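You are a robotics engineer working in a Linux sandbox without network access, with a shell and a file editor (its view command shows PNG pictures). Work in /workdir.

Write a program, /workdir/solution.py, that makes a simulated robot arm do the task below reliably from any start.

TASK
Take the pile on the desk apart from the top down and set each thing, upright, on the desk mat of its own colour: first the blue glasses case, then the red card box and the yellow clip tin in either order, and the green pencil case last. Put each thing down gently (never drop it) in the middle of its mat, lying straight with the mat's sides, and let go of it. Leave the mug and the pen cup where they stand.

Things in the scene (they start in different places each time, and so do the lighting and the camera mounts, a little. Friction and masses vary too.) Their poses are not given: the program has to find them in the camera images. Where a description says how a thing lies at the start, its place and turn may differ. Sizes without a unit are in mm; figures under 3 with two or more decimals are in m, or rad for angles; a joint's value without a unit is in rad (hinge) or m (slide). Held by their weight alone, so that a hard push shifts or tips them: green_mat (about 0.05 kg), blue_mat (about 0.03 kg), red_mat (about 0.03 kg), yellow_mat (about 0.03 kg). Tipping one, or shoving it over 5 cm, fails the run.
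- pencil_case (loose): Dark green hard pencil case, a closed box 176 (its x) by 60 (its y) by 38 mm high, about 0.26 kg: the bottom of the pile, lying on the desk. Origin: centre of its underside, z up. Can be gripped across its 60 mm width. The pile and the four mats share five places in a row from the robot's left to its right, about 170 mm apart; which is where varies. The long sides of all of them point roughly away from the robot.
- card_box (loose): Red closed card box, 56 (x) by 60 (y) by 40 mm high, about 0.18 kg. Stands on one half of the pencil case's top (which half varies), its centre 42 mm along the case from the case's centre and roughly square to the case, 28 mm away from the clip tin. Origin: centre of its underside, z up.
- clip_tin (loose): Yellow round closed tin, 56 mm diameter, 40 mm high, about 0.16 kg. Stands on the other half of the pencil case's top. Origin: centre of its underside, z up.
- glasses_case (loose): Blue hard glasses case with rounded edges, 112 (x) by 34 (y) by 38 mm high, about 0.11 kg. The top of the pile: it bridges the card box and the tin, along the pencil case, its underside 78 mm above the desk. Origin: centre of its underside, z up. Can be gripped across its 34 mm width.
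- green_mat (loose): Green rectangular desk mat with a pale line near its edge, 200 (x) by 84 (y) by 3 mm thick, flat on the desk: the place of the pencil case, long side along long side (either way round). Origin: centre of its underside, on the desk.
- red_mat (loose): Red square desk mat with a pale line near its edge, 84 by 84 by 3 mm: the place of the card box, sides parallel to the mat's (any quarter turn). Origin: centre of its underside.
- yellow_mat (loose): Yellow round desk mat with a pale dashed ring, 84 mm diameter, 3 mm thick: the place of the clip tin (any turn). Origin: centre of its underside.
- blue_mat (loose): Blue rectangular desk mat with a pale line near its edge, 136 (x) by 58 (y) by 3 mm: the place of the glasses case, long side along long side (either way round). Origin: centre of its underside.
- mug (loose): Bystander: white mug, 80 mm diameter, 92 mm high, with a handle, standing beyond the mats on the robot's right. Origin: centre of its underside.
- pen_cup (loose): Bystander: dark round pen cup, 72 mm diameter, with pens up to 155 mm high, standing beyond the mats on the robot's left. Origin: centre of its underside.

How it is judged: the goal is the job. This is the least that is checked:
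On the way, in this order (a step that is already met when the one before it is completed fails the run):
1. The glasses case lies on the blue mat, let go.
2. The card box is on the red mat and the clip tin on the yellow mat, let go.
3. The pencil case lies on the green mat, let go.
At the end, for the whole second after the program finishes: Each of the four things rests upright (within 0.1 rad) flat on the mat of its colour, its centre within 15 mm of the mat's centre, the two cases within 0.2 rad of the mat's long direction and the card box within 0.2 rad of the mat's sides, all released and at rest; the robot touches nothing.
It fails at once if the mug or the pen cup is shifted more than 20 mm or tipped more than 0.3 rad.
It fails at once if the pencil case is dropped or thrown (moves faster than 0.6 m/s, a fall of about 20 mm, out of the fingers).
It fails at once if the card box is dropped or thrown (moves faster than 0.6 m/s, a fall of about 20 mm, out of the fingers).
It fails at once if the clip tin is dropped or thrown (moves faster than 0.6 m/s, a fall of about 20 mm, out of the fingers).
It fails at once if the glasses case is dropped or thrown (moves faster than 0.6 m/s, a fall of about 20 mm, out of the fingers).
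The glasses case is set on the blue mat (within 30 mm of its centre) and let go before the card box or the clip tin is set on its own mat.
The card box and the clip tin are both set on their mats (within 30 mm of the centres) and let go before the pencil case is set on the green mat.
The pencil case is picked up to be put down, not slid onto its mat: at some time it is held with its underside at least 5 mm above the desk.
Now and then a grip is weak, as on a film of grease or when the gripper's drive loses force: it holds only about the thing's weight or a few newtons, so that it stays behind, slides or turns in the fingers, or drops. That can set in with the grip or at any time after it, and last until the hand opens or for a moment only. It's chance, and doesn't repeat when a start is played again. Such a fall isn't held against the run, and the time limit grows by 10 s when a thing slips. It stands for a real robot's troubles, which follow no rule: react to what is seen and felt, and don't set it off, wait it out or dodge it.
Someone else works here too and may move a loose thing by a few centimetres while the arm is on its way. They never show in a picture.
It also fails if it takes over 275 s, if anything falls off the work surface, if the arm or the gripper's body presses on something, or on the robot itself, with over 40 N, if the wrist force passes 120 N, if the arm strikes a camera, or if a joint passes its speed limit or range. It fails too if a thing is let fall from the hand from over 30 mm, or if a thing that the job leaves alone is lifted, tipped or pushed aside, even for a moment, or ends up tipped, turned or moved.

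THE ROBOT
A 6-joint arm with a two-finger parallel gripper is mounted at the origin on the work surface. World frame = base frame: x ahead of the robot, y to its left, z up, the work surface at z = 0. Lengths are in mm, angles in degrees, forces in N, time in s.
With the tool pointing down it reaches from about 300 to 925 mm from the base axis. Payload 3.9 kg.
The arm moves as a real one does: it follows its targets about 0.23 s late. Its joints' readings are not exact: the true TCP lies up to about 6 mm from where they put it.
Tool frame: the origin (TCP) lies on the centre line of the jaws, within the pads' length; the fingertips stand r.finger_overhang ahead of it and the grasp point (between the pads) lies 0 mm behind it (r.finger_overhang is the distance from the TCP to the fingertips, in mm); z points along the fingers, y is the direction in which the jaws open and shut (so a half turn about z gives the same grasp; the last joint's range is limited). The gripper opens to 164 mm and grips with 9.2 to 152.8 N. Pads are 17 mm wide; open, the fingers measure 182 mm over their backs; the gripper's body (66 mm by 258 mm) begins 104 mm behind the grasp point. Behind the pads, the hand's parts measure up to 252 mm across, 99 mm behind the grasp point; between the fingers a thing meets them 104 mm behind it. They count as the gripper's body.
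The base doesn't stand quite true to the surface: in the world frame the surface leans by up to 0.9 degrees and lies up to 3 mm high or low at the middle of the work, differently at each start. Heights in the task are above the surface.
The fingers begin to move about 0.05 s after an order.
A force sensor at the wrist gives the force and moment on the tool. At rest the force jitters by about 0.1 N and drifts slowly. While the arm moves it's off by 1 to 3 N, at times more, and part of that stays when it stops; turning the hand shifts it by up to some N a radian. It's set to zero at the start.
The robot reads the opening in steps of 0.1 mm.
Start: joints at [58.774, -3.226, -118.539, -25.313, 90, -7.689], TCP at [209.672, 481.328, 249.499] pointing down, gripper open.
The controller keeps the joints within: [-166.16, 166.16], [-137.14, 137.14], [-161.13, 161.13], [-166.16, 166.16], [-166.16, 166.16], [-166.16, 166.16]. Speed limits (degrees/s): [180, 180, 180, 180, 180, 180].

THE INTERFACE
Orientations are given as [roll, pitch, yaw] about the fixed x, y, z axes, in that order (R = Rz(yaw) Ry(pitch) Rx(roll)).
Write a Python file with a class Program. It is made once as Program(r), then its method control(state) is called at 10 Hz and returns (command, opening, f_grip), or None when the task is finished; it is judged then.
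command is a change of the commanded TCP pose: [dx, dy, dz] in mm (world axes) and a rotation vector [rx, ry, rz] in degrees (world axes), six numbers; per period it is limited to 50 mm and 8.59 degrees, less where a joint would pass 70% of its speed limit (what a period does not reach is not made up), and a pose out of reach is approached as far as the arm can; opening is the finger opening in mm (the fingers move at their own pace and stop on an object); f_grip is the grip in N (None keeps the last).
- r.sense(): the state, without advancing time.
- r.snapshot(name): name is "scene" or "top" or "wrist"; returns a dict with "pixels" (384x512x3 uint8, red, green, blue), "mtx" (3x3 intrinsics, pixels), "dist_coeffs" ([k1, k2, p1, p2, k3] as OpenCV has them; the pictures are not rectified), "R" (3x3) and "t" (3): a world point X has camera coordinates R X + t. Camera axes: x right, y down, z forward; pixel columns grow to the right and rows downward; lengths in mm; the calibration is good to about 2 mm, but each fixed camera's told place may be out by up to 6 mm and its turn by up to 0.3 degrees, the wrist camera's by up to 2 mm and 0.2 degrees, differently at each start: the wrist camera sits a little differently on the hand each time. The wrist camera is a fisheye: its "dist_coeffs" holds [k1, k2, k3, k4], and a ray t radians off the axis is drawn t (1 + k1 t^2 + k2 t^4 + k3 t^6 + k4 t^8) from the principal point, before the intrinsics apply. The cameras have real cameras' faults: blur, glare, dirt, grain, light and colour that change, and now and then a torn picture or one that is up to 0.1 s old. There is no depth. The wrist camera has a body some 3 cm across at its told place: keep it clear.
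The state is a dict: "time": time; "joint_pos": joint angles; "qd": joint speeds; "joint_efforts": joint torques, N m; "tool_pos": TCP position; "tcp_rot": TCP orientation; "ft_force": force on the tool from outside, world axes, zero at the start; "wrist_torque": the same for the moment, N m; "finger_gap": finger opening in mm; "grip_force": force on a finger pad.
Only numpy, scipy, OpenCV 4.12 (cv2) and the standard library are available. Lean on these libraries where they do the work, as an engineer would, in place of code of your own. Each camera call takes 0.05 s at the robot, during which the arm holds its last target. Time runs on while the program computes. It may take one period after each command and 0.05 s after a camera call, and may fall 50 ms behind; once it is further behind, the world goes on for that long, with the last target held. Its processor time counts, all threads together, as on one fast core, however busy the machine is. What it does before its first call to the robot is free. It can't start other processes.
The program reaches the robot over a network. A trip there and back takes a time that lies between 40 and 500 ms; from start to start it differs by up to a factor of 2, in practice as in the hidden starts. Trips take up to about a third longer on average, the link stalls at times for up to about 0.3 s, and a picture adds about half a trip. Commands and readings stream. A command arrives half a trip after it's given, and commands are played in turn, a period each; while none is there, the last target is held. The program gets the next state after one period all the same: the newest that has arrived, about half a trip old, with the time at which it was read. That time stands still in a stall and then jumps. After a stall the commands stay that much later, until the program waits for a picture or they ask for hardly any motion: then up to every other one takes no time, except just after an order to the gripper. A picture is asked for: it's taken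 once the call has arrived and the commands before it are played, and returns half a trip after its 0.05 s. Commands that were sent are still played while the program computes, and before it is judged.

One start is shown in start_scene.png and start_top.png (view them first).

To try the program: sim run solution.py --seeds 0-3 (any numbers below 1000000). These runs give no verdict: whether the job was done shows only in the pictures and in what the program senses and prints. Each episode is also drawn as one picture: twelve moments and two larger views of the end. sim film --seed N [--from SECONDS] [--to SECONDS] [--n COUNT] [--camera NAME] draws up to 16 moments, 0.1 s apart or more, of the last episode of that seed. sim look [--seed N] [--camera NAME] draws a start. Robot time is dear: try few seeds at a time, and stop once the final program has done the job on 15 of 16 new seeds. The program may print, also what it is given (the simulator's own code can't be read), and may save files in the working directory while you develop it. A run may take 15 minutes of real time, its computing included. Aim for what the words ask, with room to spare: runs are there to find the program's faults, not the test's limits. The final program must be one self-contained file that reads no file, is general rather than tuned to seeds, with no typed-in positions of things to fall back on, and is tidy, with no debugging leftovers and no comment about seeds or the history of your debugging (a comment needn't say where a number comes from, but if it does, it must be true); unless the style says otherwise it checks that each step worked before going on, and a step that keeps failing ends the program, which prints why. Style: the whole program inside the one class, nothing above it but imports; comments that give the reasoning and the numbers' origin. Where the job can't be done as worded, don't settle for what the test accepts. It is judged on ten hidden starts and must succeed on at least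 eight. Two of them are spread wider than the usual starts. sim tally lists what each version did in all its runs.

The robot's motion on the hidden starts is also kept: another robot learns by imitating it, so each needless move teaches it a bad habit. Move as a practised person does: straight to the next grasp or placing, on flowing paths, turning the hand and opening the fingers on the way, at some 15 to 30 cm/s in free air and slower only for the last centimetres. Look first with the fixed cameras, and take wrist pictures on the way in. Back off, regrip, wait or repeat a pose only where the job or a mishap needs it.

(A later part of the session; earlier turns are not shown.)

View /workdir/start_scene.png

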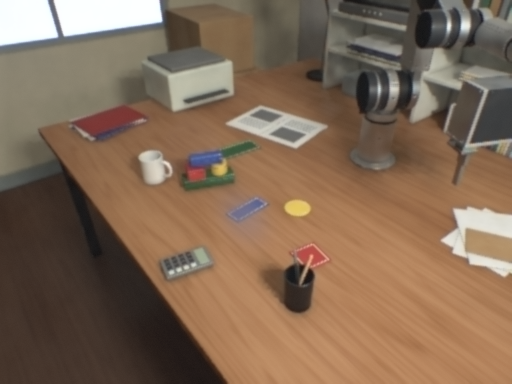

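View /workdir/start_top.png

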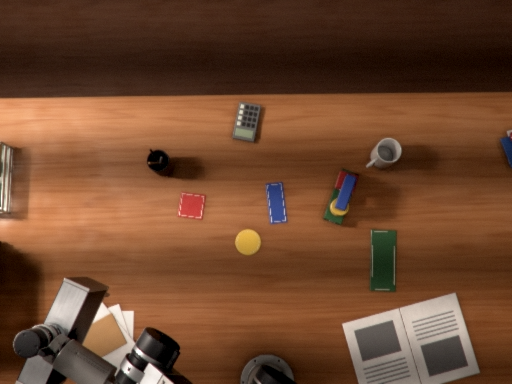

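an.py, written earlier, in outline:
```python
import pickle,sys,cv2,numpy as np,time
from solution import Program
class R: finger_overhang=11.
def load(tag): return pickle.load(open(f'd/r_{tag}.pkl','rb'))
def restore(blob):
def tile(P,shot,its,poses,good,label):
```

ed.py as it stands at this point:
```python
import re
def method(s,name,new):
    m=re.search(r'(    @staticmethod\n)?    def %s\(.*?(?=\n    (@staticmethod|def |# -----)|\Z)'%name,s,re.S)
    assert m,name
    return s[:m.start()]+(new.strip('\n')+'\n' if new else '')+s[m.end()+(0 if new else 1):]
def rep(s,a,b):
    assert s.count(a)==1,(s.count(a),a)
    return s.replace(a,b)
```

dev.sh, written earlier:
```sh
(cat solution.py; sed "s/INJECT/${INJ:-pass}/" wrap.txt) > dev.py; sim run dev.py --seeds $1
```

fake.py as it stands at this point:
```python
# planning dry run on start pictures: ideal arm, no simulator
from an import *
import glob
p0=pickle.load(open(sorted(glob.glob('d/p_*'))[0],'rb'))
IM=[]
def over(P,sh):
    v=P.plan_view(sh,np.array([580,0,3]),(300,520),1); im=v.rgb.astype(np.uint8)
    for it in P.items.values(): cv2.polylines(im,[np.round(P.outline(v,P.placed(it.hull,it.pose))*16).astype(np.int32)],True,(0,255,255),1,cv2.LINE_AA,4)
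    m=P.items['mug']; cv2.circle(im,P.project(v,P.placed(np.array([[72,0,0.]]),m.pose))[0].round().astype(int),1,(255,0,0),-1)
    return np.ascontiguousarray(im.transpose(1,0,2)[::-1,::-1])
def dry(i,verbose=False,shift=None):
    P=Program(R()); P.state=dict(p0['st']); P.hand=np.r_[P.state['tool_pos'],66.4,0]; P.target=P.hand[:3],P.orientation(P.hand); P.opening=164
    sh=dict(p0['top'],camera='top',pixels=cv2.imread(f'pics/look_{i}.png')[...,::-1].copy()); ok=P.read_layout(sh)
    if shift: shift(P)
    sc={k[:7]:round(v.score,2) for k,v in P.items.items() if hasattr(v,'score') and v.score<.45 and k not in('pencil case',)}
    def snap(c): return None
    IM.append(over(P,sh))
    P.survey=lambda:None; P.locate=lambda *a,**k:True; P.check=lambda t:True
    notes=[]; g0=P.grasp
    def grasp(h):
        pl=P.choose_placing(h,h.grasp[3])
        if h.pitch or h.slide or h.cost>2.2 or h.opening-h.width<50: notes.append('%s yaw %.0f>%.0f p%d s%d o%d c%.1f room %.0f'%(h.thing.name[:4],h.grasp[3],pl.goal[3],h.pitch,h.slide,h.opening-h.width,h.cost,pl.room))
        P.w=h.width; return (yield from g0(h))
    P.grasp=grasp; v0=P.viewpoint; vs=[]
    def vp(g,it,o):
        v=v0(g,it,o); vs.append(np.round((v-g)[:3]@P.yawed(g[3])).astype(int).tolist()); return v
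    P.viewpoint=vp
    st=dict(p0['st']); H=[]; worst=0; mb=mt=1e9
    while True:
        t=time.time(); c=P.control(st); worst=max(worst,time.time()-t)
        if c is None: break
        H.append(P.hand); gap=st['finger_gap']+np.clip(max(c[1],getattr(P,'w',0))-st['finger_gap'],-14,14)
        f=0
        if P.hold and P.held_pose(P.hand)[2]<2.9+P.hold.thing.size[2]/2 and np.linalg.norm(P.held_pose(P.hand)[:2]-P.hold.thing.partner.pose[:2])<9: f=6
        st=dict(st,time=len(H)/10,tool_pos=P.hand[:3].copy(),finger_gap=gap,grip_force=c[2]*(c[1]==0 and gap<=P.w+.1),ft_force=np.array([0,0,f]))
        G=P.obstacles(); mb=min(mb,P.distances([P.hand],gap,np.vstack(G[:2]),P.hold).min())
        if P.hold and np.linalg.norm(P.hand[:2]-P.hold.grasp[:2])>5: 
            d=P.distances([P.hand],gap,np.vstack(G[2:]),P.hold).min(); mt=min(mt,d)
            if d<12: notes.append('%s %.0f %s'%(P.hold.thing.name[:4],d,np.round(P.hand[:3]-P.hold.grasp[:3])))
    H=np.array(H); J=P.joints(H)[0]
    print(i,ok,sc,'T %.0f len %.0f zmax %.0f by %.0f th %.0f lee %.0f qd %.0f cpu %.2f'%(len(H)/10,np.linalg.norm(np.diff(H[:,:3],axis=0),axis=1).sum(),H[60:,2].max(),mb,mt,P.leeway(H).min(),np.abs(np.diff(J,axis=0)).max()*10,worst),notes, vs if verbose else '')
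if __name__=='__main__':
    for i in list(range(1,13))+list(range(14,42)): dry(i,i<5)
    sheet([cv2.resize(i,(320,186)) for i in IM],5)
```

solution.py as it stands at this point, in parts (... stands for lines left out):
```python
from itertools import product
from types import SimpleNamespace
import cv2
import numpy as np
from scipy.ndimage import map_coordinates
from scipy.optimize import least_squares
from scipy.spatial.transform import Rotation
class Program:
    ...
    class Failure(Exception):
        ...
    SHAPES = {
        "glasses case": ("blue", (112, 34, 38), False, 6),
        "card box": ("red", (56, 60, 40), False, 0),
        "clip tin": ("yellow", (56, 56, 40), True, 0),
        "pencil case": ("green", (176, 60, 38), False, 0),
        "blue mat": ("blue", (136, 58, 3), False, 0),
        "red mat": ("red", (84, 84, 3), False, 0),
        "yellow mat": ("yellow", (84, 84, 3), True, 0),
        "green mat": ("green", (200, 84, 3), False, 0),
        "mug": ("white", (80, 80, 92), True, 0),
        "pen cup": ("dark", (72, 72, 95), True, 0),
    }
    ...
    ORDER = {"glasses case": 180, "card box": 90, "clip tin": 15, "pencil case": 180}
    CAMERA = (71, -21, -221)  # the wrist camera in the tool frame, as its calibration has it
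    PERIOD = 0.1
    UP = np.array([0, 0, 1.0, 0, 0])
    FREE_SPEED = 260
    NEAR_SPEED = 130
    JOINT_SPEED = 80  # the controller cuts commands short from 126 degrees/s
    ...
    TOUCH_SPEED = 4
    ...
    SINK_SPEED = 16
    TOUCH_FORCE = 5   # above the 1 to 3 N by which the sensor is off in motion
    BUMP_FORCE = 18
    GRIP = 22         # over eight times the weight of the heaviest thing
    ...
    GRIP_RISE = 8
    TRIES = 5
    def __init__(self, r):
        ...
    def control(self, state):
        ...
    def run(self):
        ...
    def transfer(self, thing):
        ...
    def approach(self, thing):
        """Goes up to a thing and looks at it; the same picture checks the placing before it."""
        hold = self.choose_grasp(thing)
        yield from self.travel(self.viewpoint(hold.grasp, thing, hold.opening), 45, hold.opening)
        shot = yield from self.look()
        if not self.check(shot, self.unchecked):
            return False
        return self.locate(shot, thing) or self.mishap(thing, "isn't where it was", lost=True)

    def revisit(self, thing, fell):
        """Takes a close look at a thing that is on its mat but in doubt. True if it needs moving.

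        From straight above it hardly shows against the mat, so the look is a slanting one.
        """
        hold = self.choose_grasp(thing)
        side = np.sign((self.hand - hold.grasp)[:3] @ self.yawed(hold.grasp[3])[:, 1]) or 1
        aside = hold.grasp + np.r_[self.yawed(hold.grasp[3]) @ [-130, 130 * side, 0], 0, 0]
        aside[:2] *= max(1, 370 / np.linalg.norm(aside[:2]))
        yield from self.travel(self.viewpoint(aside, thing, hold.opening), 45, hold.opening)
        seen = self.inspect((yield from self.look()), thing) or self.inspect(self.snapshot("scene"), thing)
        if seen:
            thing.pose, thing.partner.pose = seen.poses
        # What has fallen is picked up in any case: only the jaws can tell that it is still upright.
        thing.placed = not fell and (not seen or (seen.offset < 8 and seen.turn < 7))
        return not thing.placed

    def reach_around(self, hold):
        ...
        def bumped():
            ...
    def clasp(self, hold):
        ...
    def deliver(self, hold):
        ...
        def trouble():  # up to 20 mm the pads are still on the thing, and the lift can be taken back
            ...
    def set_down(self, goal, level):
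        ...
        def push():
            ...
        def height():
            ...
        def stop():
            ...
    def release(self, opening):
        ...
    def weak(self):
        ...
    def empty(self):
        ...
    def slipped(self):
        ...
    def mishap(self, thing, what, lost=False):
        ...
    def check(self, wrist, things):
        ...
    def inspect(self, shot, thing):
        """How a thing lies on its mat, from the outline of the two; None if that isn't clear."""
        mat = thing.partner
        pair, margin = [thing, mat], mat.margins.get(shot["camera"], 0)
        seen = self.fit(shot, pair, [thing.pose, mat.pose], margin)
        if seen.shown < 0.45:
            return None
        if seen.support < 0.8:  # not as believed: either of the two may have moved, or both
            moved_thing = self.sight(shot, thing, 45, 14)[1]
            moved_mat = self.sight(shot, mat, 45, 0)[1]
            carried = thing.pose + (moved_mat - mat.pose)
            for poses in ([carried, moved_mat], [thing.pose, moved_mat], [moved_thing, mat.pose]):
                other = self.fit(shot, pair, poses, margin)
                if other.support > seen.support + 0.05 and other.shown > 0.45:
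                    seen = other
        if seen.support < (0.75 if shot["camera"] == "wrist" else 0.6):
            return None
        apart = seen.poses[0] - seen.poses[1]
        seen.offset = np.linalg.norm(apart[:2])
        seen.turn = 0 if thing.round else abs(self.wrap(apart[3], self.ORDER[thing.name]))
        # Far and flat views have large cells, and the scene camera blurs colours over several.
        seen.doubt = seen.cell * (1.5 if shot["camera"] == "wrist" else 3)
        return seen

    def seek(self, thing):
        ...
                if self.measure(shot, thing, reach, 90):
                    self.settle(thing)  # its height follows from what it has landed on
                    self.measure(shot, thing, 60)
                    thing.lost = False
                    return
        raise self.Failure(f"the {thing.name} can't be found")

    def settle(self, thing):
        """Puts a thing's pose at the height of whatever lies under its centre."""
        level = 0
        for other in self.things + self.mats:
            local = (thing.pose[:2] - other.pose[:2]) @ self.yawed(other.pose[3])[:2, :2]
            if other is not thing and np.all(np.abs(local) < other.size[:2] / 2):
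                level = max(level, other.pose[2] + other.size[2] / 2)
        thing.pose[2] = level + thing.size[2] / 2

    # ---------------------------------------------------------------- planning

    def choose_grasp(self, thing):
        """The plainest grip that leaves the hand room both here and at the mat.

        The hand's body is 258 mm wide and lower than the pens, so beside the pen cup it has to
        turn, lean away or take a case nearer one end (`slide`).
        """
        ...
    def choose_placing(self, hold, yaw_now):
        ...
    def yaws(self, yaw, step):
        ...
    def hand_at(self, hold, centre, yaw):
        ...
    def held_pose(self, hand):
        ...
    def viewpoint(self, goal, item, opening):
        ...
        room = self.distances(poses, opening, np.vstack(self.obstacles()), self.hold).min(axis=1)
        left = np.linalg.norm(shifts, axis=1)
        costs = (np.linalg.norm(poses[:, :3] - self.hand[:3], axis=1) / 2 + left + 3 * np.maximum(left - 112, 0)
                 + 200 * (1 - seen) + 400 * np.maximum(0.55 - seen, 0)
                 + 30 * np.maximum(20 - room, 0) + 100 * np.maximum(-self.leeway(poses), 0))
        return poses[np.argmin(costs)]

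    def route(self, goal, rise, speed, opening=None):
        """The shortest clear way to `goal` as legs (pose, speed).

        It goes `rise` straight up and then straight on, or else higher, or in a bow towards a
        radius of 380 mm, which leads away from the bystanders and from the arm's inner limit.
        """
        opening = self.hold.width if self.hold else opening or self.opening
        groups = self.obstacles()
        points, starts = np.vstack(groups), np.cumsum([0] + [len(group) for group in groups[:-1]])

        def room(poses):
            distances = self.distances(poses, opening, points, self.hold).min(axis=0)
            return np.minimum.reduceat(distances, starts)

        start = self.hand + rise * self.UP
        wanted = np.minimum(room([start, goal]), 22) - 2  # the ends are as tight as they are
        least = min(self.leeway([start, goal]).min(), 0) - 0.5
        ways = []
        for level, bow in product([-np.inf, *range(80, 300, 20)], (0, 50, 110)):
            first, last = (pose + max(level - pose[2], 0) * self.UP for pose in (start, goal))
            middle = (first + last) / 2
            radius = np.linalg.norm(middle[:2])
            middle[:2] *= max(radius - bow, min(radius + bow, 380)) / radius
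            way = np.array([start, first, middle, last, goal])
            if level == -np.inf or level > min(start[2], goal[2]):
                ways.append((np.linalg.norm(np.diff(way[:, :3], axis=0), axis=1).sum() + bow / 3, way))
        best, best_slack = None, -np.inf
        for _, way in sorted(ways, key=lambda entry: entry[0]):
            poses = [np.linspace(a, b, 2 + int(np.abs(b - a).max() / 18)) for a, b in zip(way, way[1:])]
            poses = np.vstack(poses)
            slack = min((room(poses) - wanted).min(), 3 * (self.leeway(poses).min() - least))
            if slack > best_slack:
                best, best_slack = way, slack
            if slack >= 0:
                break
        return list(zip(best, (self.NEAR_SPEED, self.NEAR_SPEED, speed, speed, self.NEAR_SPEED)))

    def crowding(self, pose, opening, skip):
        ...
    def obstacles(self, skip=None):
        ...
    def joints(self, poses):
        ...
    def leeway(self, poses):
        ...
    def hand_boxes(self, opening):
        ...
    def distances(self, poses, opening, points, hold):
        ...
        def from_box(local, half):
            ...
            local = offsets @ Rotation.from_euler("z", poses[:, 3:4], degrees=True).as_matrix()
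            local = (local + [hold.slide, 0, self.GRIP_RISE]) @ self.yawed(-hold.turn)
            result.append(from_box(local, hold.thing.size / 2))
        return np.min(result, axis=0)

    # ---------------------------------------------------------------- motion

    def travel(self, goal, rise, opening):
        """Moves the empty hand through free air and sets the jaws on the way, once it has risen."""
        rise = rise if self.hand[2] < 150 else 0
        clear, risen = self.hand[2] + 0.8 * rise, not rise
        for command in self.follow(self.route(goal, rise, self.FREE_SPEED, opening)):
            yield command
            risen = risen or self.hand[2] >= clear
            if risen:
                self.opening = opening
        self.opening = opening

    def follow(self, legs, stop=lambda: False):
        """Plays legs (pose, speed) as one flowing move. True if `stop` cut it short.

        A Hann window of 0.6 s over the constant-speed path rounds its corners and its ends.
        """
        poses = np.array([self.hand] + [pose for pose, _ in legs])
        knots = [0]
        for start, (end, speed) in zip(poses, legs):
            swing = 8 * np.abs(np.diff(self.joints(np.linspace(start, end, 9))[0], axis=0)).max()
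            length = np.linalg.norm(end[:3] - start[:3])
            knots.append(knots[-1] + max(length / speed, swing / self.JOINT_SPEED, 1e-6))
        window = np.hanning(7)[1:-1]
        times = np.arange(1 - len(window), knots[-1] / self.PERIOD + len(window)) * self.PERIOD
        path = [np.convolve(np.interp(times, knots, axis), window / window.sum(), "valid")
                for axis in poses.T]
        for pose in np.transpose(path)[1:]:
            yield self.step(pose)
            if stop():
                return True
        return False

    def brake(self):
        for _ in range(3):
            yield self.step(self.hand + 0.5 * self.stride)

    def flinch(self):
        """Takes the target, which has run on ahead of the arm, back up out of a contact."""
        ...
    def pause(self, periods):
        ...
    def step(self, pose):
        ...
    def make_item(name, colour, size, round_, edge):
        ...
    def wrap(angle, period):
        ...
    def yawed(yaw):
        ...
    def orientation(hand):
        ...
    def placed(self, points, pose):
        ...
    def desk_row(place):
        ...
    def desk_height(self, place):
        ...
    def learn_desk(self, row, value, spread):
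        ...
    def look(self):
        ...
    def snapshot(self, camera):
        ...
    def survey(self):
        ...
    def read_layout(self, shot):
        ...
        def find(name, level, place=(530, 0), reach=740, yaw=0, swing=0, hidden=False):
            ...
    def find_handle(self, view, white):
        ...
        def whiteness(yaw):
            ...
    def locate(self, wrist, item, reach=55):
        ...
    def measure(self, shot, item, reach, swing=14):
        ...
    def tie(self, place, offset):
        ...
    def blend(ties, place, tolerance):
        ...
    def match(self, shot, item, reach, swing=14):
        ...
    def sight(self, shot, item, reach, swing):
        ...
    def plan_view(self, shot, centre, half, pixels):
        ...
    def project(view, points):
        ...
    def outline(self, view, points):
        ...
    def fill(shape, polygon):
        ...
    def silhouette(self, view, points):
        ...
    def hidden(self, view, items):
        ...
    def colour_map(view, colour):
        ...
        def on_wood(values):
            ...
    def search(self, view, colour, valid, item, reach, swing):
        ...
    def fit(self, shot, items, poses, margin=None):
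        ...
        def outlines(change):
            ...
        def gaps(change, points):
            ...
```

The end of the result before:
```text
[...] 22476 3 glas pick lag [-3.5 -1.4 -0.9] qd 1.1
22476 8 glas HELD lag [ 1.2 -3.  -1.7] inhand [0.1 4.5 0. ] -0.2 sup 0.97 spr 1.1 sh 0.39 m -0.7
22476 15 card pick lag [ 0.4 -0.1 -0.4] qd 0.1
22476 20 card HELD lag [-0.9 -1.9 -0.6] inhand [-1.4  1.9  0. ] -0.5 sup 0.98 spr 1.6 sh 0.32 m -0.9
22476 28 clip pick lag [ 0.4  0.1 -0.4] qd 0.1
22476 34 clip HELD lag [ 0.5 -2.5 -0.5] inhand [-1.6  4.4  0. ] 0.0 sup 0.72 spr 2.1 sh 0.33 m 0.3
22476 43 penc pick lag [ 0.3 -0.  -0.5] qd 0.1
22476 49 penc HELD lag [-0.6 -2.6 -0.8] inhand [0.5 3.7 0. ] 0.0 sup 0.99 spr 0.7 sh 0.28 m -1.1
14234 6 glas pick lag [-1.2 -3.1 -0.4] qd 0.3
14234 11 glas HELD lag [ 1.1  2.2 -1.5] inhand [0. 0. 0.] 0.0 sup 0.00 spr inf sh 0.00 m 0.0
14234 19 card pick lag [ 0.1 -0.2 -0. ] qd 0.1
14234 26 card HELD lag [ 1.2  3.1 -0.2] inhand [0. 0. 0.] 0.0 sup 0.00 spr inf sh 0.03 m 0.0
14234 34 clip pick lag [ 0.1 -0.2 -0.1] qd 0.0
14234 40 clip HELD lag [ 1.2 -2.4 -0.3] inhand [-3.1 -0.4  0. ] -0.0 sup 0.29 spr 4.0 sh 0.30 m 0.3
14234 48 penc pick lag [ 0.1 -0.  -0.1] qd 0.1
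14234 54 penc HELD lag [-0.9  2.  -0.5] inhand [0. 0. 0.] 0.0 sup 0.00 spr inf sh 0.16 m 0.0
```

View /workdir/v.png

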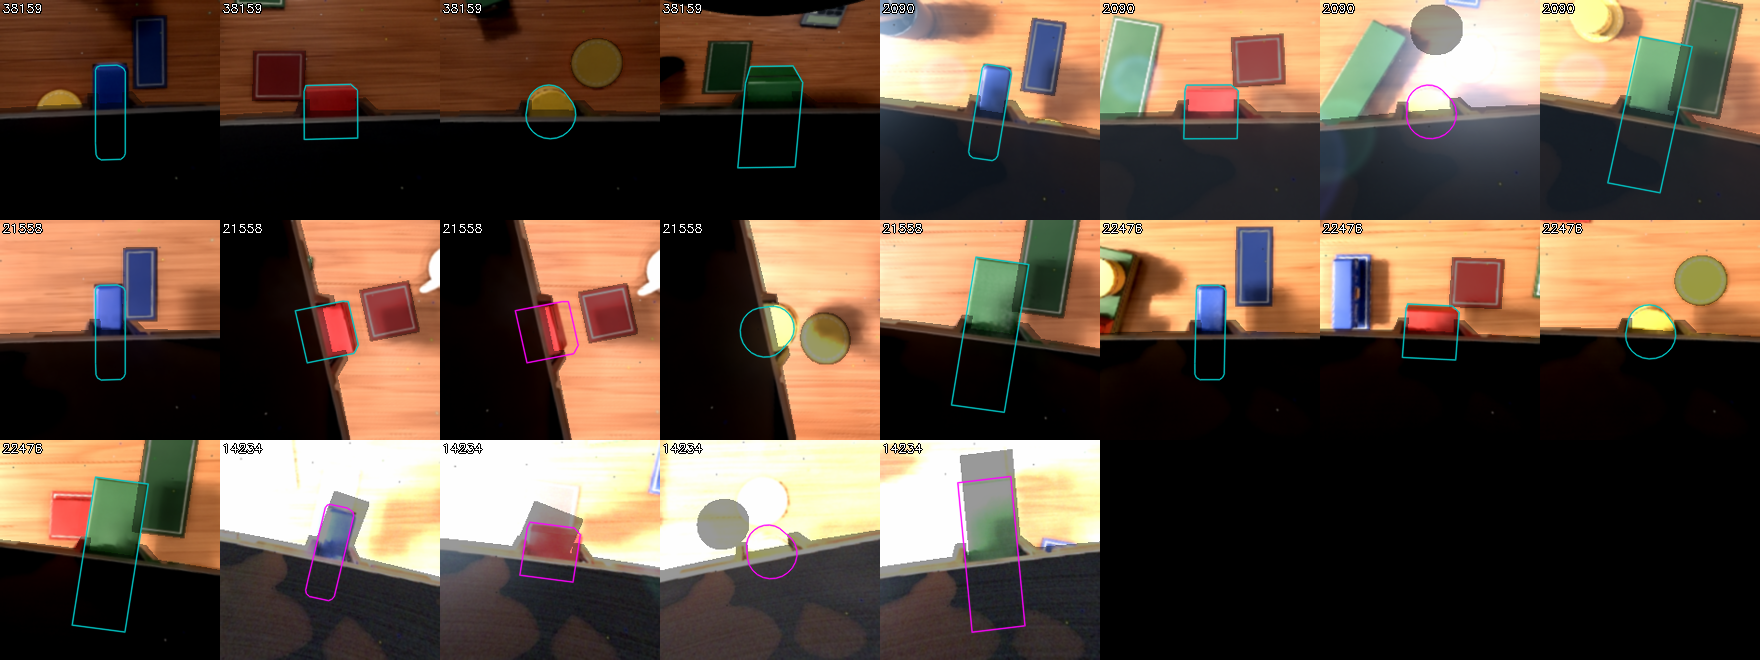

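```bash
cd /workdir; cat > t11.py <<'E'
exec(open('t2.py').read().split('def tile')[0])
for f in ('d/q_2090.pkl','d/q_21558.pkl'):
    o=pickle.load(open(f,'rb')); S=o['shots']; r=R(); P=Program(r); r.p={'top':S[0][2],'scene':S[1][2]}; r.st=S[0][3]; P.hand=S[0][4]; P.target=(r.st['tool_pos'],0); P.survey()
    for th in P.things:
        out=[]
        for x in [s for s in S if s[0]=='hover '+th.name and s[1]=='wrist']:
            P.hand=x[4]; P.state=x[3]; sh=dict(x[2],camera='wrist'); eye=-sh['R'].T@sh['t']
            out.append((P.match(sh,th,55).pose[:3],eye,x[3]['tool_pos']-x[4][:3]))
        print(th.name,'obj diff',out[0][0]-out[1][0],'eye diff',out[0][1]-out[1][1],'state-cmd',out[0][2],out[1][2])
        mat=th.partner; P.hold=NS(thing=th,slide=0,turn=0); out=[]
        for tg in ('side ','back '):
            x=[s for s in S if s[0]==tg+th.name][0];P.hand=x[4]; P.state=x[3]; sh=dict(x[2],camera='wrist'); m=P.match(sh,mat,55); out.append(m.pose); 
        print('    mat side-back',out[0]-out[1]); P.hold=None; th.pose=np.r_[mat.pose[:2],22,0]
from an import load
o=load(21558)
for s in o['shots']:
    if s['shot']['camera']=='wrist': print(s['state']['tool_pos']-s['hand'][:3], -s['shot']['R'].T@s['shot']['t']-s['hand'][:3]-P.orientation(s['hand']).apply([71.1,-21.3,-221.1]),s['state']['qd'])
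for st,h,op,hd in o['log']:
    if 9<st['time']<13.5: print('%.2f'%st['time'],h,st['tool_pos'],st['qd'][0])
E
python3 t11.py
```

```text
glasses case obj diff [ 0.1 -0.2  0. ] eye diff [-1.9  2.2  0.2] state-cmd [-0.2  0.6  0.5] [0.2 0.3 0.4]
    mat side-back [-0.   0.6  0.  -0. ]
card box obj diff [-0.2  0.1  0. ] eye diff [ 2.7 -1.6  0.8] state-cmd [0.8 0.  0.7] [0.2 0.3 0.5]
    mat side-back [1.2 2.1 0.  0.1]
clip tin obj diff [-0.2  0.2  0. ] eye diff [ 0.2 -5.5  1.1] state-cmd [ 0.3 -0.5  0.7] [0.2 0.3 0.4]
    mat side-back [33.4 56.   0.  -0. ]
pencil case obj diff [-0.5  0.2  0. ] eye diff [ 2.2 -5.2  2.2] state-cmd [ 0.5 -0.6  1. ] [0.2 0.4 0.4]
    mat side-back [-0.7  4.   0.  -0.7]
glasses case obj diff [ 0.1 -0.1  0. ] eye diff [-4.1  6.   0.8] state-cmd [-0.8  0.8  0.1] [0.2 0.3 0.5]
    mat side-back [ 1.2  2.   0.  -0.6]
card box obj diff [0.1 0.1 0. ] eye diff [ 0.2 -3.6  0.5] state-cmd [ 0.3 -0.2  0.6] [0.2 0.3 0.5]
    mat side-back [ 0.8  1.1  0.  -0.1]
clip tin obj diff [-0.1 -0.2  0. ] eye diff [ 0.9 -3.1  0.6] state-cmd [ 0.2 -0.2  0.5] [0.2 0.3 0.5]
    mat side-back [-0.1 -0.5  0.   0. ]
pencil case obj diff [ 0.1 -0.   0. ] eye diff [0.3 5.  1.5] state-cmd [0.2 1.1 0.7] [0.2 0.3 0.5]
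    mat side-back [ 0.6  1.   0.  -0.5]
[0.  0.7 0.6] [-1.5  3.   1.2] [-0.3  0.2 -0.  -0.1  0.   0.2]
[0.3 1.  0.5] [0.8 4.1 0.7] [-0.3  0.4  0.3 -0.1  0.  -0.4]
[0.2 0.3 0.5] [0.2 0.2 0.4] [ 0.  0.  0. -0. -0. -0.]
[-0.   0.7  0.5] [-0.7  2.3  0.7] [-0.1  0.2  0.3  0.1  0.   0.3]
[0.2 0.9 0.6] [-0.5  3.4  1.2] [-0.3  0.3  0.2  0.   0.  -0.3]
[ 0.3 -0.1  0.3] [ 1.2 -2.2 -0.1] [ 0.2 -0.3 -0.3 -0.1  0.1  0.4]
[0.2 0.3 0.5] [0.2 0.1 0.5] [ 0.  0. -0. -0.  0. -0.]
[ 0.5 -0.2  0.6] [ 1.2 -2.9  0.9] [ 0.3  0.2  0.2 -0.   0.   0.4]
[0.2 0.4 0.5] [0.3 0.4 0.5] [ 0.  -0.   0.  -0.2 -0.  -0. ]
[-0.   1.1  0.3] [-0.7  4.  -0.2] [-0.4 -0.   0.2  0.1 -0.  -0.3]
9.07 [ 375.5 -350.   120.     0.5    0. ] [ 392.7 -250.8  126.8] -27.33047796731108
9.17 [ 375.5 -350.   120.     0.5    0. ] [ 388.4 -276.1  125.3] -25.258799618751237
9.27 [ 375.5 -350.   120.     0.5    0. ] [ 384.3 -299.9  123.8] -21.651006289961163
9.97 [ 376.  -350.7  119.3    0.5    0. ] [ 375.8 -349.3  120.5] -0.14387536819937333
10.07 [ 378.1 -353.3  116.5    0.5    0. ] [ 375.8 -349.5  120.5] -0.11638149159507376
10.18 [ 382.1 -358.5  110.9    0.5    0. ] [ 375.7 -349.6  120.5] -0.08422605148494199
10.28 [ 387.8 -365.7  103.3    0.5    0. ] [ 375.8 -349.7  120.5] -0.023792471768412395
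10.38 [ 393.9 -373.5   94.9    0.5    0. ] [ 375.8 -349.7  120.5] 0.01922784672403695
10.47 [ 400.  -381.4   86.6    0.5    0. ] [ 376.1 -350.2  120. ] 0.0331453985047427
10.57 [ 406.2 -389.2   78.2    0.4    0. ] [ 377.4 -351.8  118.4] -0.04482770816330771
10.68 [ 412.3 -397.    69.9    0.4    0. ] [ 380.1 -355.2  115. ] -0.09036852202940988
10.78 [ 417.7 -404.    62.3    0.4    0. ] [ 384.2 -360.4  109.4] -0.15651722047094438
10.88 [ 421.6 -408.9   56.4    0.4    0. ] [ 389.3 -367.   102.4] -0.17993415297770837
10.97 [ 423.5 -411.3   52.7    0.4    0. ] [ 395.  -374.3   94.6] -0.2072917630821824
11.07 [ 423.9 -411.9   50.6    0.4    0. ] [ 400.9 -381.9   86.5] -0.22610390200697197
11.18 [ 423.9 -411.9   49.     0.4    0. ] [ 406.9 -389.6   78.3] -0.10925030668144434
11.28 [ 423.9 -411.9   47.4    0.4    0. ] [ 412.5 -396.8   70.4] -0.24063924319658525
11.38 [ 423.9 -411.9   45.8    0.4    0. ] [ 417.2 -402.8   63.4] -0.14653888788200278
11.47 [ 423.9 -411.9   44.2    0.4    0. ] [ 420.6 -407.1   58. ] -0.047129361916591395
11.57 [ 423.9 -411.9   42.6    0.4    0. ] [ 422.5 -409.5   54.3] -0.005981095803205801
11.68 [ 423.9 -411.9   41.2    0.4    0. ] [ 423.5 -410.7   51.8] -0.042336307676530474
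11.78 [ 423.9 -411.9   40.1    0.4    0. ] [ 423.9 -411.2   49.8] 0.03411659262110492
11.88 [ 423.9 -411.9   39.3    0.4    0. ] [ 424.2 -411.5   48.1] 0.03397058043984467
11.97 [ 423.9 -411.9   38.8    0.4    0. ] [ 424.5 -411.9   46.6] -0.014336024293755495
12.07 [ 423.9 -411.9   38.4    0.4    0. ] [ 424.8 -412.3   45.3] -0.04920993262838646
12.18 [ 423.9 -411.9   38.     0.4    0. ] [ 424.7 -412.1   43.6] -0.039291589788990285
12.28 [ 423.9 -411.9   37.6    0.4    0. ] [ 424.5 -411.9   42.1] -0.0006879400900447397
12.38 [ 423.9 -411.9   37.2    0.4    0. ] [ 424.3 -411.7   40.9] -0.03786274432697761
12.47 [ 423.9 -411.9   36.8    0.4    0. ] [ 424.3 -411.7   40.1] 0.054802845030061574
12.57 [ 423.9 -411.9   36.4    0.4    0. ] [ 424.2 -411.7   39.5] -0.03760163147114424
12.68 [ 423.9 -411.9   36.     0.4    0. ] [ 424.2 -411.6   39. ] -0.010308694704830937
12.78 [ 423.9 -411.9   35.6    0.4    0. ] [ 424.2 -411.6   38.5] 0.0010901721434057247
12.88 [ 423.9 -411.9   35.2    0.4    0. ] [ 424.2 -411.6   38.1] -0.02368312691620098
12.97 [ 423.9 -411.9   34.8    0.4    0. ] [ 424.2 -411.6   37.7] -0.023871029721976706
13.07 [ 423.9 -411.9   34.4    0.4    0. ] [ 424.2 -411.6   37.3] 0.006710508180105274
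13.18 [ 423.9 -411.9   34.     0.4    0. ] [ 424.2 -411.6   36.9] -0.018090453212199497
13.28 [ 423.9 -411.9   33.6    0.4    0. ] [ 424.2 -411.6   36.5] 0.02662710429690001
13.37 [ 423.9 -411.9   33.2    0.4    0. ] [ 424.1 -411.6   36.1] -0.06550241351442344
13.47 [ 423.9 -411.9   32.8    0.4    0. ] [ 424.1 -411.6   35.7] -0.009741576935265409
```

```bash
cd /workdir; python3 -c "
from an import *
for tag,a,b in ((21558,15.3,17.6),(38159,37,39)):
  for st,h,op,hd in load(tag)['log']:
    if a<st['time']<b: print('%.2f'%st['time'],h,st['tool_pos'],st['tcp_rot'],st['ft_force'],st['finger_gap'])
"
```

```text
15.38 [ 423.9 -411.9   25.2    0.4    0. ] [ 424.1 -411.6   28.1] [180.    0.    0.4] [ 0.  -0.3 -1.8] 33.84
15.47 [ 423.9 -411.9   24.8    0.4    0. ] [ 424.1 -411.6   27.6] [-180.     0.     0.4] [-0.1 -0.4 -1.9] 33.84
15.57 [ 423.9 -411.9   24.4    0.4    0. ] [ 424.2 -411.7   27.4] [180.   -0.    0.4] [-0.4 -0.3 -0.3] 33.84
15.68 [ 423.9 -411.9   24.     0.4    0. ] [ 424.4 -412.    27.4] [179.9  -0.    0.4] [-0.7  0.7  4.7] 33.84
15.78 [ 423.9 -411.9   27.2    0.4    0. ] [ 424.6 -412.2   27.3] [179.9  -0.1   0.4] [-1.1  1.3  8.6] 33.84
15.87 [ 423.9 -411.9   27.2    0.4    0. ] [ 424.8 -412.5   27.3] [179.9  -0.1   0.4] [-1.8  1.7 11.7] 33.84
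15.97 [ 423.9 -411.9   27.2    0.4    0. ] [ 425.  -412.7   27.3] [179.8  -0.2   0.4] [-2.1  2.  15.5] 33.84
16.07 [ 423.9 -411.9   27.2    0.4    0. ] [ 425.2 -413.    27.2] [179.8  -0.2   0.4] [-3.2  2.7 18.5] 33.84
16.18 [ 423.9 -411.9   28.2    0.4    0. ] [ 425.4 -413.1   27.2] [179.7  -0.2   0.4] [-2.6  2.5 18.7] 33.84
16.27 [ 423.9 -411.9   32.6    0.4    0. ] [ 425.1 -412.9   27.3] [179.8  -0.2   0.4] [ 1.2 -2.2  8.1] 33.84
16.38 [ 423.9 -411.9   41.2    0.4    0. ] [ 424.2 -411.7   26.5] [180.   -0.    0.4] [-0.3 -0.6 -0.8] 39.96
16.48 [ 423.9 -410.7   52.7    0.4    0. ] [ 424.  -411.5   26.7] [-180.     0.     0.4] [-0.1 -0.5 -0.3] 50.04
16.57 [ 423.7 -405.1   63.6    0.4    0. ] [ 424.  -411.5   27.1] [-180.     0.     0.4] [-0.1 -0.5 -0.4] 51.72
16.68 [ 423.4 -391.9   71.5    0.4    0. ] [ 423.9 -411.3   27.9] [-180.     0.     0.4] [-0.3 -0.6 -0.7] 51.96
16.77 [ 422.8 -371.2   76.5    0.4    0. ] [ 423.5 -410.8   30.1] [-179.9    0.1    0.4] [-0.2 -0.4 -1.7] 51.96
16.88 [ 422.1 -346.4   80.     0.4    0. ] [ 423.5 -410.9   35.8] [-179.9    0.1    0.4] [ 0.1  0.5 -2. ] 51.96
16.98 [ 421.3 -320.6   83.1    0.4    0. ] [ 423.6 -410.6   44.5] [-180.     0.     0.5] [-0.1 -0.4 -0.5] 51.96
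17.07 [ 420.6 -294.8   86.1    0.3    0. ] [ 424.2 -408.1   55. ] [180.   -0.    0.4] [ 0.3 -1.1  0.2] 58.08
17.18 [ 419.9 -269.    89.2    0.3    0. ] [ 424.6 -400.4   64.7] [179.9  -0.1   0.4] [ 0.6 -1.2 -0.9] 71.76
17.27 [ 419.1 -243.2   92.3    0.3    0. ] [ 424.5 -386.    72. ] [179.9  -0.1   0.4] [ 0.6 -2.8 -1.5] 86.52
17.38 [ 418.4 -217.4   95.4    0.3    0. ] [ 424.1 -366.3   77.4] [179.9  -0.1   0.4] [ 0.8 -2.3 -0.2] 101.4
17.48 [ 417.7 -191.6   98.5    0.3    0. ] [ 423.4 -343.    81.1] [180.   -0.    0.4] [ 0.1 -1.  -1.1] 113.52000000000001
17.57 [ 416.9 -165.8  101.5    0.3    0. ] [ 422.9 -318.3   84.7] [180.   -0.    0.4] [-0.7  0.1 -0.2] 115.68
37.04 [409.2 227.2  32.2  -0.6   0. ] [409.3 227.3  34.5] [180.   -0.   -0.6] [-0.7 -0.4 -1.9] 59.88
37.14 [409.2 227.2  31.8  -0.6   0. ] [409.3 227.3  34.1] [180.    0.   -0.6] [-0.6 -0.1 -2. ] 59.88
37.24 [409.2 227.2  31.4  -0.6   0. ] [409.3 227.3  33.7] [180.   -0.   -0.7] [-0.7 -0.3 -2. ] 59.88
37.34 [409.2 227.2  31.   -0.6   0. ] [409.6 227.4  33.6] [-180.    -0.    -0.7] [-2.3 -0.6  4.9] 59.88
37.44 [409.2 227.2  33.4  -0.6   0. ] [410.  227.6  33.6] [-180.    -0.1   -0.6] [-3.5 -1.2 10.5] 59.88
37.54 [409.2 227.2  33.4  -0.6   0. ] [410.4 227.7  33.5] [-179.9   -0.2   -0.6] [-4.2 -1.4 14.9] 59.88
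37.64 [409.2 227.2  33.4  -0.6   0. ] [410.8 227.8  33.5] [-179.9   -0.2   -0.7] [-5.7 -1.9 19.8] 59.88
37.74 [409.2 227.2  33.4  -0.6   0. ] [411.1 228.   33.5] [-179.9   -0.3   -0.6] [-6.8 -2.4 23.7] 59.88
37.84 [409.2 227.2  34.4  -0.6   0. ] [411.1 228.   33.5] [-179.9   -0.3   -0.6] [ 0.3  0.1 12.3] 59.88
37.94 [409.2 227.2  38.8  -0.6   0. ] [410.4 227.7  33.4] [-179.9   -0.2   -0.7] [-1.8  0.1  0.2] 60.96
38.04 [409.2 227.2  47.4  -0.6   0. ] [409.4 227.3  32.9] [180.   -0.   -0.7] [-0.8  0.1  0. ] 72.36000000000001
38.13 [409.7 226.2  59.   -0.6   0. ] [409.3 227.3  33.1] [180.    0.   -0.6] [-0.4  0.1  0.2] 77.16000000000001
38.24 [412.2 221.2  70.3  -0.6   0. ] [409.1 227.2  33.5] [180.    0.   -0.7] [-0.2  0.1 -0.2] 77.88000000000001
38.34 [418.1 209.5  79.3  -0.6   0. ] [408.5 227.   34.7] [180.    0.1  -0.7] [-0.5 -0.3 -0.4] 78.0
38.44 [427.3 191.3  86.   -0.6   0. ] [408.3 226.9  38.5] [180.    0.1  -0.6] [-0.8  0.9 -0.4] 78.0
38.54 [438.3 169.4  91.5  -0.6   0. ] [408.7 227.1  45.8] [180.    0.1  -0.7] [ 0.2  1.2 -0.5] 78.0
38.64 [449.8 146.7  96.7  -0.6   0. ] [409.6 225.8  55.2] [180.    0.1  -0.6] [-0.5  1.5 -0.2] 79.08
38.74 [461.3 124.  101.9  -0.6   0. ] [412.3 221.2  65.3] [180.    0.   -0.6] [-1.4  1.2  1. ] 90.6
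38.84 [472.8 101.2 107.   -0.6   0. ] [417.4 211.5  74.3] [180.    0.   -0.6] [-1.5  0.6  0.2] 105.12
38.94 [484.3  78.5 112.2  -0.6   0. ] [425.1 196.6  81.9] [180.    0.   -0.6] [-1.9  1.8 -0. ] 111.11999999999999
```

```bash
cd /workdir; python3 -c "
from an import *
for st,h,op,hd in load(38159)['log']:
    if 12<st['time']<25 and int(st['time']*10)%5==0: print('%.2f'%st['time'],h,st['ft_force'],st['finger_gap'],st['grip_force'])
"; python3 - <<'E'
from ed import *
s=open('solution.py').read()
s=method(s,'travel','''
    def travel(self, goal, rise, opening):
        """Moves the empty hand through free air and sets the jaws on the way, where there is room."""
        path = self.path(self.route(goal, rise if self.hand[2] < 150 else 0, self.FREE_SPEED))
        room = self.distances(path, opening, np.vstack(self.obstacles()), None).min(axis=1)
        # The arm follows three periods later than the fingers do.
        switch = min(max(np.flatnonzero(room < 12), default=0) + 3, len(path) - 1)
        for index, pose in enumerate(path):
            self.opening = opening if index >= switch else self.opening
            yield self.step(pose)
''')
s=method(s,'follow','''
    def follow(self, legs, stop=lambda: False):
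        """Plays legs (pose, speed) as one move. True if `stop` cut it short."""
        for pose in self.path(legs):
            yield self.step(pose)
            if stop():
                return True
        return False

    def path(self, legs):
        """A pose for each period. A Hann window of 0.6 s rounds the legs' corners and ends."""
        poses = np.array([self.hand] + [pose for pose, _ in legs])
        knots = [0]
        for start, (end, speed) in zip(poses, legs):
            swing = 8 * np.abs(np.diff(self.joints(np.linspace(start, end, 9))[0], axis=0)).max()
            length = np.linalg.norm(end[:3] - start[:3])
            knots.append(knots[-1] + max(length / speed, swing / self.JOINT_SPEED, 1e-6))
        window = np.hanning(7)[1:-1]
        times = np.arange(2 - len(window), knots[-1] / self.PERIOD + len(window)) * self.PERIOD
        return np.transpose([np.convolve(np.interp(times, knots, axis), window / window.sum(), "valid")
                             for axis in poses.T])
''')
s=rep(s,"def route(self, goal, rise, speed, opening=None):","def route(self, goal, rise, speed):")
s=rep(s,"else opening or self.opening","else self.opening")
s=s.replace("hold.opening), 45, hold.opening)","hold.opening), 50, hold.opening)")
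s=method(s,'settle','''
    def settle(self, thing):
        """Gives a thing the height of what it rests on: under its centre, or under both its ends."""
        spots = self.placed(np.outer([0, -0.38, 0.38], [thing.size[0], 0, 0]), thing.pose)
        levels = np.zeros(3)
        for other in self.things + self.mats:
            if other is not thing:
                local = (spots - other.pose[:3]) @ self.yawed(other.pose[3])
                over = np.all(np.abs(local[:, :2]) < other.size[:2] / 2, axis=1)
                levels = np.maximum(levels, over * (other.pose[2] + other.size[2] / 2))
        thing.pose[2] = max(levels[0], levels[1:].min()) + thing.size[2] / 2
''')
s=rep(s,'''        if seen.support < (0.75 if shot["camera"] == "wrist" else 0.6):
            return None
        apart = seen.poses[0] - seen.poses[1]
        seen.offset = np.linalg.norm(apart[:2])
''','''        apart = seen.poses[0] - seen.poses[1]
        seen.offset = np.linalg.norm(apart[:2])
        # Glare can eat away part of an outline, so a fault takes a fuller one than a pass.
        if seen.support < (0.6 if shot["camera"] == "scene" else 0.72 if seen.offset < 9 else 0.85):
            return None
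''')
open('solution.py','w').write(s)
s=open('fake.py').read()
s=s.replace("P.check=lambda t:True","P.check=lambda w,t:True; P.snapshot=lambda c:None").replace("P.grasp","P.reach_around").replace("g0=P.reach_around","g0=P.reach_around")
open('fake.py','w').write(s)
E
OMP_NUM_THREADS=1 python3 fake.py | grep -v ^Done | head -12| cut -c1-300; bash dev.sh 5-10 | grep -v drawn
```

```text
12.51 [595.1 -72.2 134.   20.5   0. ] [-0.5 -0.1  0.5] 90.0 0.0
13.01 [630.6 -57.2  79.2  20.3   0. ] [-1.  -1.3  1.5] 90.0 0.0
13.51 [630.6 -57.2  65.   20.3   0. ] [ 0.1  0.2 -0. ] 90.0 0.0
14.01 [630.6 -57.2  65.   20.3   0. ] [-0.3  0.1 -0.3] 77.39999999999999 0.0
14.51 [630.6 -57.2  66.1  20.3   0. ] [-0.2  0.2  0.3] 33.120000000000005 21.999392552161225
15.01 [625.1 -69.6 110.5  19.5   0. ] [-0.3 -0.5 -1.8] 33.120000000000005 21.9993159335138
15.51 [ 576.4 -179.8  117.2   11.9    0. ] [ 0.9  2.1 -0.5] 33.120000000000005 21.999264378837324
16.01 [ 524.2 -298.1  119.3    3.8    0. ] [-0.  -1.1 -1. ] 33.120000000000005 21.99940879676774
16.51 [ 506.3 -338.7  120.     1.     0. ] [-2.  -1.4 -2. ] 33.120000000000005 21.999648305292112
17.54 [ 519.1 -356.3  105.9    1.1    0. ] [-0.7  0.3 -1. ] 33.120000000000005 21.999599508349093
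18.04 [ 551.2 -400.5   70.6    1.4    0. ] [-0.7  1.1 -1.1] 33.120000000000005 21.99929910097694
18.54 [ 566.3 -421.4   49.8    1.5    0. ] [-1.4 -0.3 -0.4] 33.120000000000005 21.99950337024916
19.04 [ 566.3 -421.4   41.8    1.5    0. ] [-0.7 -0.5 -1.3] 33.120000000000005 21.99982801516512
19.54 [ 566.3 -421.4   35.5    1.5    0. ] [-0.5 -0.7 -1.1] 33.120000000000005 21.99861614184556
20.04 [ 566.3 -421.4   33.4    1.5    0. ] [-1.  -0.  -1.1] 33.120000000000005 21.999928797891926
20.54 [ 566.3 -421.4   31.4    1.5    0. ] [-0.5  0.  -1.1] 33.120000000000005 21.999165729314427
21.04 [ 566.3 -421.4   29.4    1.5    0. ] [-0.7 -0.2 -0.9] 33.120000000000005 21.999865816078454
21.54 [ 566.3 -421.4   27.4    1.5    0. ] [-0.6  0.  -0.9] 33.120000000000005 21.99955009879318
22.04 [ 566.3 -421.4   25.4    1.5    0. ] [-0.5 -0.  -1. ] 33.120000000000005 21.999350172503682
22.54 [ 566.3 -421.4   23.4    1.5    0. ] [-0.6  0.1 -0.8] 33.120000000000005 21.999592927907088
23.04 [ 566.3 -421.4   21.4    1.5    0. ] [-0.7  0.3 -0.8] 33.120000000000005 22.0011701470321
23.54 [ 566.3 -421.4   19.4    1.5    0. ] [-0.6  0.4 -0.8] 33.120000000000005 22.00002866074442
24.04 [ 566.3 -421.4   17.4    1.5    0. ] [-0.4  0.3 -1.1] 33.120000000000005 22.000007904589438
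24.54 [ 566.3 -421.4   16.     1.5    0. ] [-0.5  0.1 -1.2] 33.120000000000005 21.99951702481144
1 True {} T 41 len 3979 zmax 146 by 24 th 34 lee 6 qd 78 cpu 0.35 ['penc yaw 14>-2 p40 s30 o56 c4.7 room 28'] [[-55, 0, 80], [-30, 80, 65], [-30, 0, 80], [-30, -80, 65], [-30, 0, 80], [-30, 80, 65], [-55, 0, 80], [-30, -80, 65]]
2 True {} T 40 len 3733 zmax 146 by 65 th 22 lee 3 qd 73 cpu 0.14 [] [[-55, 0, 80], [-80, 45, 65], [-30, 0, 80], [-80, 45, 65], [-30, 0, 80], [-30, 80, 65], [-30, 0, 80], [-55, 45, 65]]
3 True {} T 44 len 4362 zmax 146 by 24 th 22 lee 13 qd 79 cpu 0.09 [] [[-55, 0, 80], [-30, 80, 65], [-30, 0, 80], [-80, 0, 65], [-30, 0, 80], [-55, 45, 65], [-55, 0, 80], [-80, 45, 65]]
4 True {} T 44 len 4696 zmax 147 by 46 th 26 lee 8 qd 62 cpu 0.08 [] [[-55, 0, 80], [-30, 80, 65], [-30, 0, 80], [-80, 45, 65], [-30, 0, 80], [-30, 80, 65], [-55, 0, 80], [-80, 45, 65]]
5 True {} T 46 len 5293 zmax 149 by 62 th 26 lee 14 qd 44 cpu 0.12 [] 
6 True {} T 43 len 4349 zmax 146 by 82 th 22 lee 7 qd 60 cpu 0.11 [] 
7 True {} T 42 len 4099 zmax 146 by 84 th 25 lee 9 qd 46 cpu 0.07 [] 
8 True {} T 44 len 4835 zmax 146 by 58 th 21 lee 3 qd 66 cpu 0.07 [] 
9 True {} T 41 len 3884 zmax 146 by 46 th 19 lee 9 qd 79 cpu 0.09 [] 
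10 True {} T 40 len 3809 zmax 147 by 32 th 22 lee 20 qd 41 cpu 0.09 [] 
11 True {'pen cup': 0.42} T 41 len 3916 zmax 146 by 30 th 33 lee 0 qd 80 cpu 0.15 ['penc yaw -49>-11 p-28 s0 o56 c2.0 room 68'] 
12 True {} T 39 len 3417 zmax 146 by 52 th 21 lee 13 qd 60 cpu 0.07 [] 
seed 5: ran (62.02 s, 0.86 s of it while the program computed)
  peaks (forces smoothed over 0.04 s; joint_speed as a share of its limit): {'wrist_N': 24.82, 'joint_speed': 0.24}
  printed:
    21.4 s: the card box is being let go by a weakening grip.
    Done: all four things are on their mats.
    21871 15.2 touch 5.44 | 19.1 CK wrist glas s0.93 off 3/15 t2 | 29.1 touch 0.56 | 32.5 CK wrist card - | 33.4 CK scene card s0.86 off 4/22 t1 | 33.4 match wrist clip tin True 0.80 0.84 [ 5.6 -5.4  0.   0. ] | 43.1 touch 0.79 | 47.3 CK wrist clip - | 47.9 CK scene clip s0.96 off 3/19 t0 | 54.8 match wrist green mat True 0.84 0.42 [-5.3  0.2  0.  -1.3] | 58.1 touch 2.86 | 60.4 CK wrist glas s0.93 off 4/13 t0 | 60.4 CK wrist card s0.96 off 3/15 t4 | 60.4 CK wrist clip s0.97 off 4/12 t0 | 60.4 CK wrist penc s0.87 off 6/11 t0
    ties [[9.0, 1.0], [4.0, 3.0], [6.0, 2.0], [3.0, 5.0], [-1.0, 4.0]]
seed 6: ran (58.48 s, 1.23 s of it while the program computed)
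  peaks (forces smoothed over 0.04 s; joint_speed as a share of its limit): {'wrist_N': 25.21, 'joint_speed': 0.29}
  printed:
    Done: all four things are on their mats.
    1496 14.0 touch 0.66 | 16.9 CK wrist glas s0.98 off 2/12 t0 | 26.4 touch 0.35 | 30.0 CK wrist card - | 30.8 CK scene card s0.83 off 4/20 t1 | 30.8 match wrist clip tin True 0.72 0.89 [-2.8  1.1  0.  -0. ] | 35.3 match wrist yellow mat False 0.00 inf [-51.9 -52.1   0.    0. ] | 35.9 match scene yellow mat True 1.00 1.21 [-0.6  0.1  0.   0. ] | 39.7 touch -0.16 | 43.1 CK wrist clip s0.73 off 5/13 t0 | 53.7 touch 0.06 | 55.9 CK wrist glas - | 56.5 CK scene glas s0.81 off 3/23 t0 | 56.5 CK wrist card - | 56.5 CK scene card s0.78 off 1/20 t2 | 56.5 CK wrist clip - | 56.5 CK scene clip s0.91 off 4/20 t0 | 56.5 CK wrist penc s0.99 off 1/11 t0
    ties [[4.0, 7.0], [3.0, 8.0], [5.0, 8.0], [1.0, 10.0]]
seed 7: ran (58.88 s, 0.82 s of it while the program computed)
  peaks (forces smoothed over 0.04 s; joint_speed as a share of its limit): {'wrist_N': 40.53, 'joint_speed': 0.27}
  printed:
    Done: all four things are on their mats.
    16910 14.8 touch -2.31 | 17.5 CK wrist glas - | 18.1 CK scene glas s0.75 off 6/24 t2 | 28.1 touch -1.98 | 31.5 CK wrist card - | 32.1 CK scene card s0.81 off 3/27 t2 | 32.1 match wrist clip tin True 0.74 0.82 [-3.9  6.4  0.  -0. ] | 41.5 touch 1.75 | 45.5 CK wrist clip - | 46.1 CK scene clip s1.00 off 3/19 t0 | 54.4 touch 0.36 | 56.6 CK wrist glas - | 57.3 CK scene glas s0.91 off 8/24 t1 | 57.3 CK wrist card - | 57.3 CK scene card s0.82 off 5/27 t5 | 57.3 CK wrist clip - | 57.3 CK scene clip s1.00 off 3/19 t0 | 57.3 CK wrist penc s1.00 off 0/11 t0
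    ties [[2.0, 8.0], [4.0, 6.0], [3.0, 2.0], [-1.0, 8.0], [1.0, 7.0]]
seed 8: ran (62.73 s, 1.16 s of it while the program computed)
  peaks (forces smoothed over 0.04 s; joint_speed as a share of its limit): {'wrist_N': 23.16, 'joint_speed': 0.32}; upsets: ['blue_mat was moved 16 mm at 4.4 s']
  printed:
    8.2 s: the glasses case is being let go by a weakening grip.
    Done: all four things are on their mats.
    11399 15.6 touch 0.20 | 18.3 CK wrist glas s1.00 off 2/12 t2 | 27.7 touch -0.03 | 31.7 CK wrist card - | 32.3 CK scene card s0.82 off 4/19 t1 | 32.3 match wrist clip tin True 0.78 0.81 [ 1.7 -0.1  0.  -0. ] | 38.0 match wrist yellow mat False 0.00 inf [-51.9 -39.9   0.    0. ] | 38.5 match scene yellow mat False 0.58 1.91 [-0.8 -0.   0.  -0. ] | 39.1 match wrist yellow mat False 0.00 inf [-55.  -36.7   0.    0. ] | 39.6 match top yellow mat False 0.00 inf [-47.7 -48.5   0.    0. ] | 39.6 match wrist yellow mat False 0.00 inf [-70.5 -30.3   0.    0. ] | 40.1 match scene yellow mat True 0.89 1.29 [-1.2  0.1  0.  -0. ] | 44.3 touch -0.39 | 48.8 CK wrist clip - | 49.3 CK scene clip s0.82 off 3/18 t0 | 58.3 touch 0.20 | 60.5 CK wrist glas s0.99 off 3/13 t1 | 60.5 CK wrist card s0.92 off 2/12 t1 | 60.5 CK wrist clip - | 61.1 CK scene clip s0.84 off 3/18 t0 | 61.1 CK wrist penc s1.00 off 0/11 t0
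    ties [[2.0, 6.0], [12.0, 15.0], [-0.0, 7.0], [-0.0, 8.0]]
seed 9: ran (53.8 s, 0.88 s of it while the program computed)
  peaks (forces smoothed over 0.04 s; joint_speed as a share of its limit): {'wrist_N': 21.84, 'joint_speed': 0.42}; upsets: ['blue_mat was moved 22 mm at 5.7 s']
  printed:
    Done: all four things are on their mats.
    32502 8.8 match wrist blue mat True 1.00 0.35 [-19.7 -10.8   0.   -0.2] | 12.6 touch 0.02 | 15.4 CK wrist glas s1.00 off 2/12 t1 | 24.4 touch 2.41 | 27.5 CK wrist card s1.00 off 1/13 t2 | 36.6 touch 2.25 | 40.4 CK wrist clip - | 41.0 CK scene clip s1.00 off 4/31 t0 | 49.5 touch 1.73 | 51.7 CK wrist glas - | 52.3 CK scene glas s0.90 off 4/19 t0 | 52.3 CK wrist card - | 52.3 CK scene card s0.86 off 8/24 t4 | 52.3 CK wrist clip - | 52.3 CK scene clip s1.00 off 7/31 t0 | 52.3 CK wrist penc s0.99 off 0/11 t0
    ties [[-6.0, 1.0], [-6.0, 3.0], [-5.0, -6.0], [-1.0, -2.0], [-8.0, 4.0]]
seed 10: ran (56.78 s, 1.0 s of it while the program computed)
  peaks (forces smoothed over 0.04 s; joint_speed as a share of its limit): {'wrist_N': 23.62, 'joint_speed': 0.2}
  printed:
    Done: all four things are on their mats.
    6072 13.0 touch -0.52 | 15.9 CK wrist glas s0.99 off 4/13 t0 | 26.3 touch -1.26 | 30.6 CK wrist card - | 31.2 CK scene card s0.75 off 7/25 t0 | 31.2 match wrist clip tin True 0.74 0.85 [-1.7 -3.3  0.  -0. ] | 35.4 match wrist yellow mat False 0.00 inf [ -5.9 -24.8   0.    0. ] | 36.0 match scene yellow mat True 1.00 0.86 [ 0.1  0.1  0.  -0. ] | 39.4 touch 1.87 | 42.0 CK wrist clip - | 42.7 CK scene clip s1.00 off 5/17 t0 | 52.4 touch 0.02 | 54.6 CK wrist glas s0.92 off 4/12 t0 | 54.6 CK wrist card - | 55.2 CK scene card - | 55.2 CK wrist clip - | 55.2 CK scene clip s1.00 off 4/17 t0 | 55.2 CK wrist penc s0.99 off 0/11 t0
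    ties [[-3.0, 5.0], [2.0, 6.0], [8.0, 1.0], [4.0, 5.0]]
6 run
```

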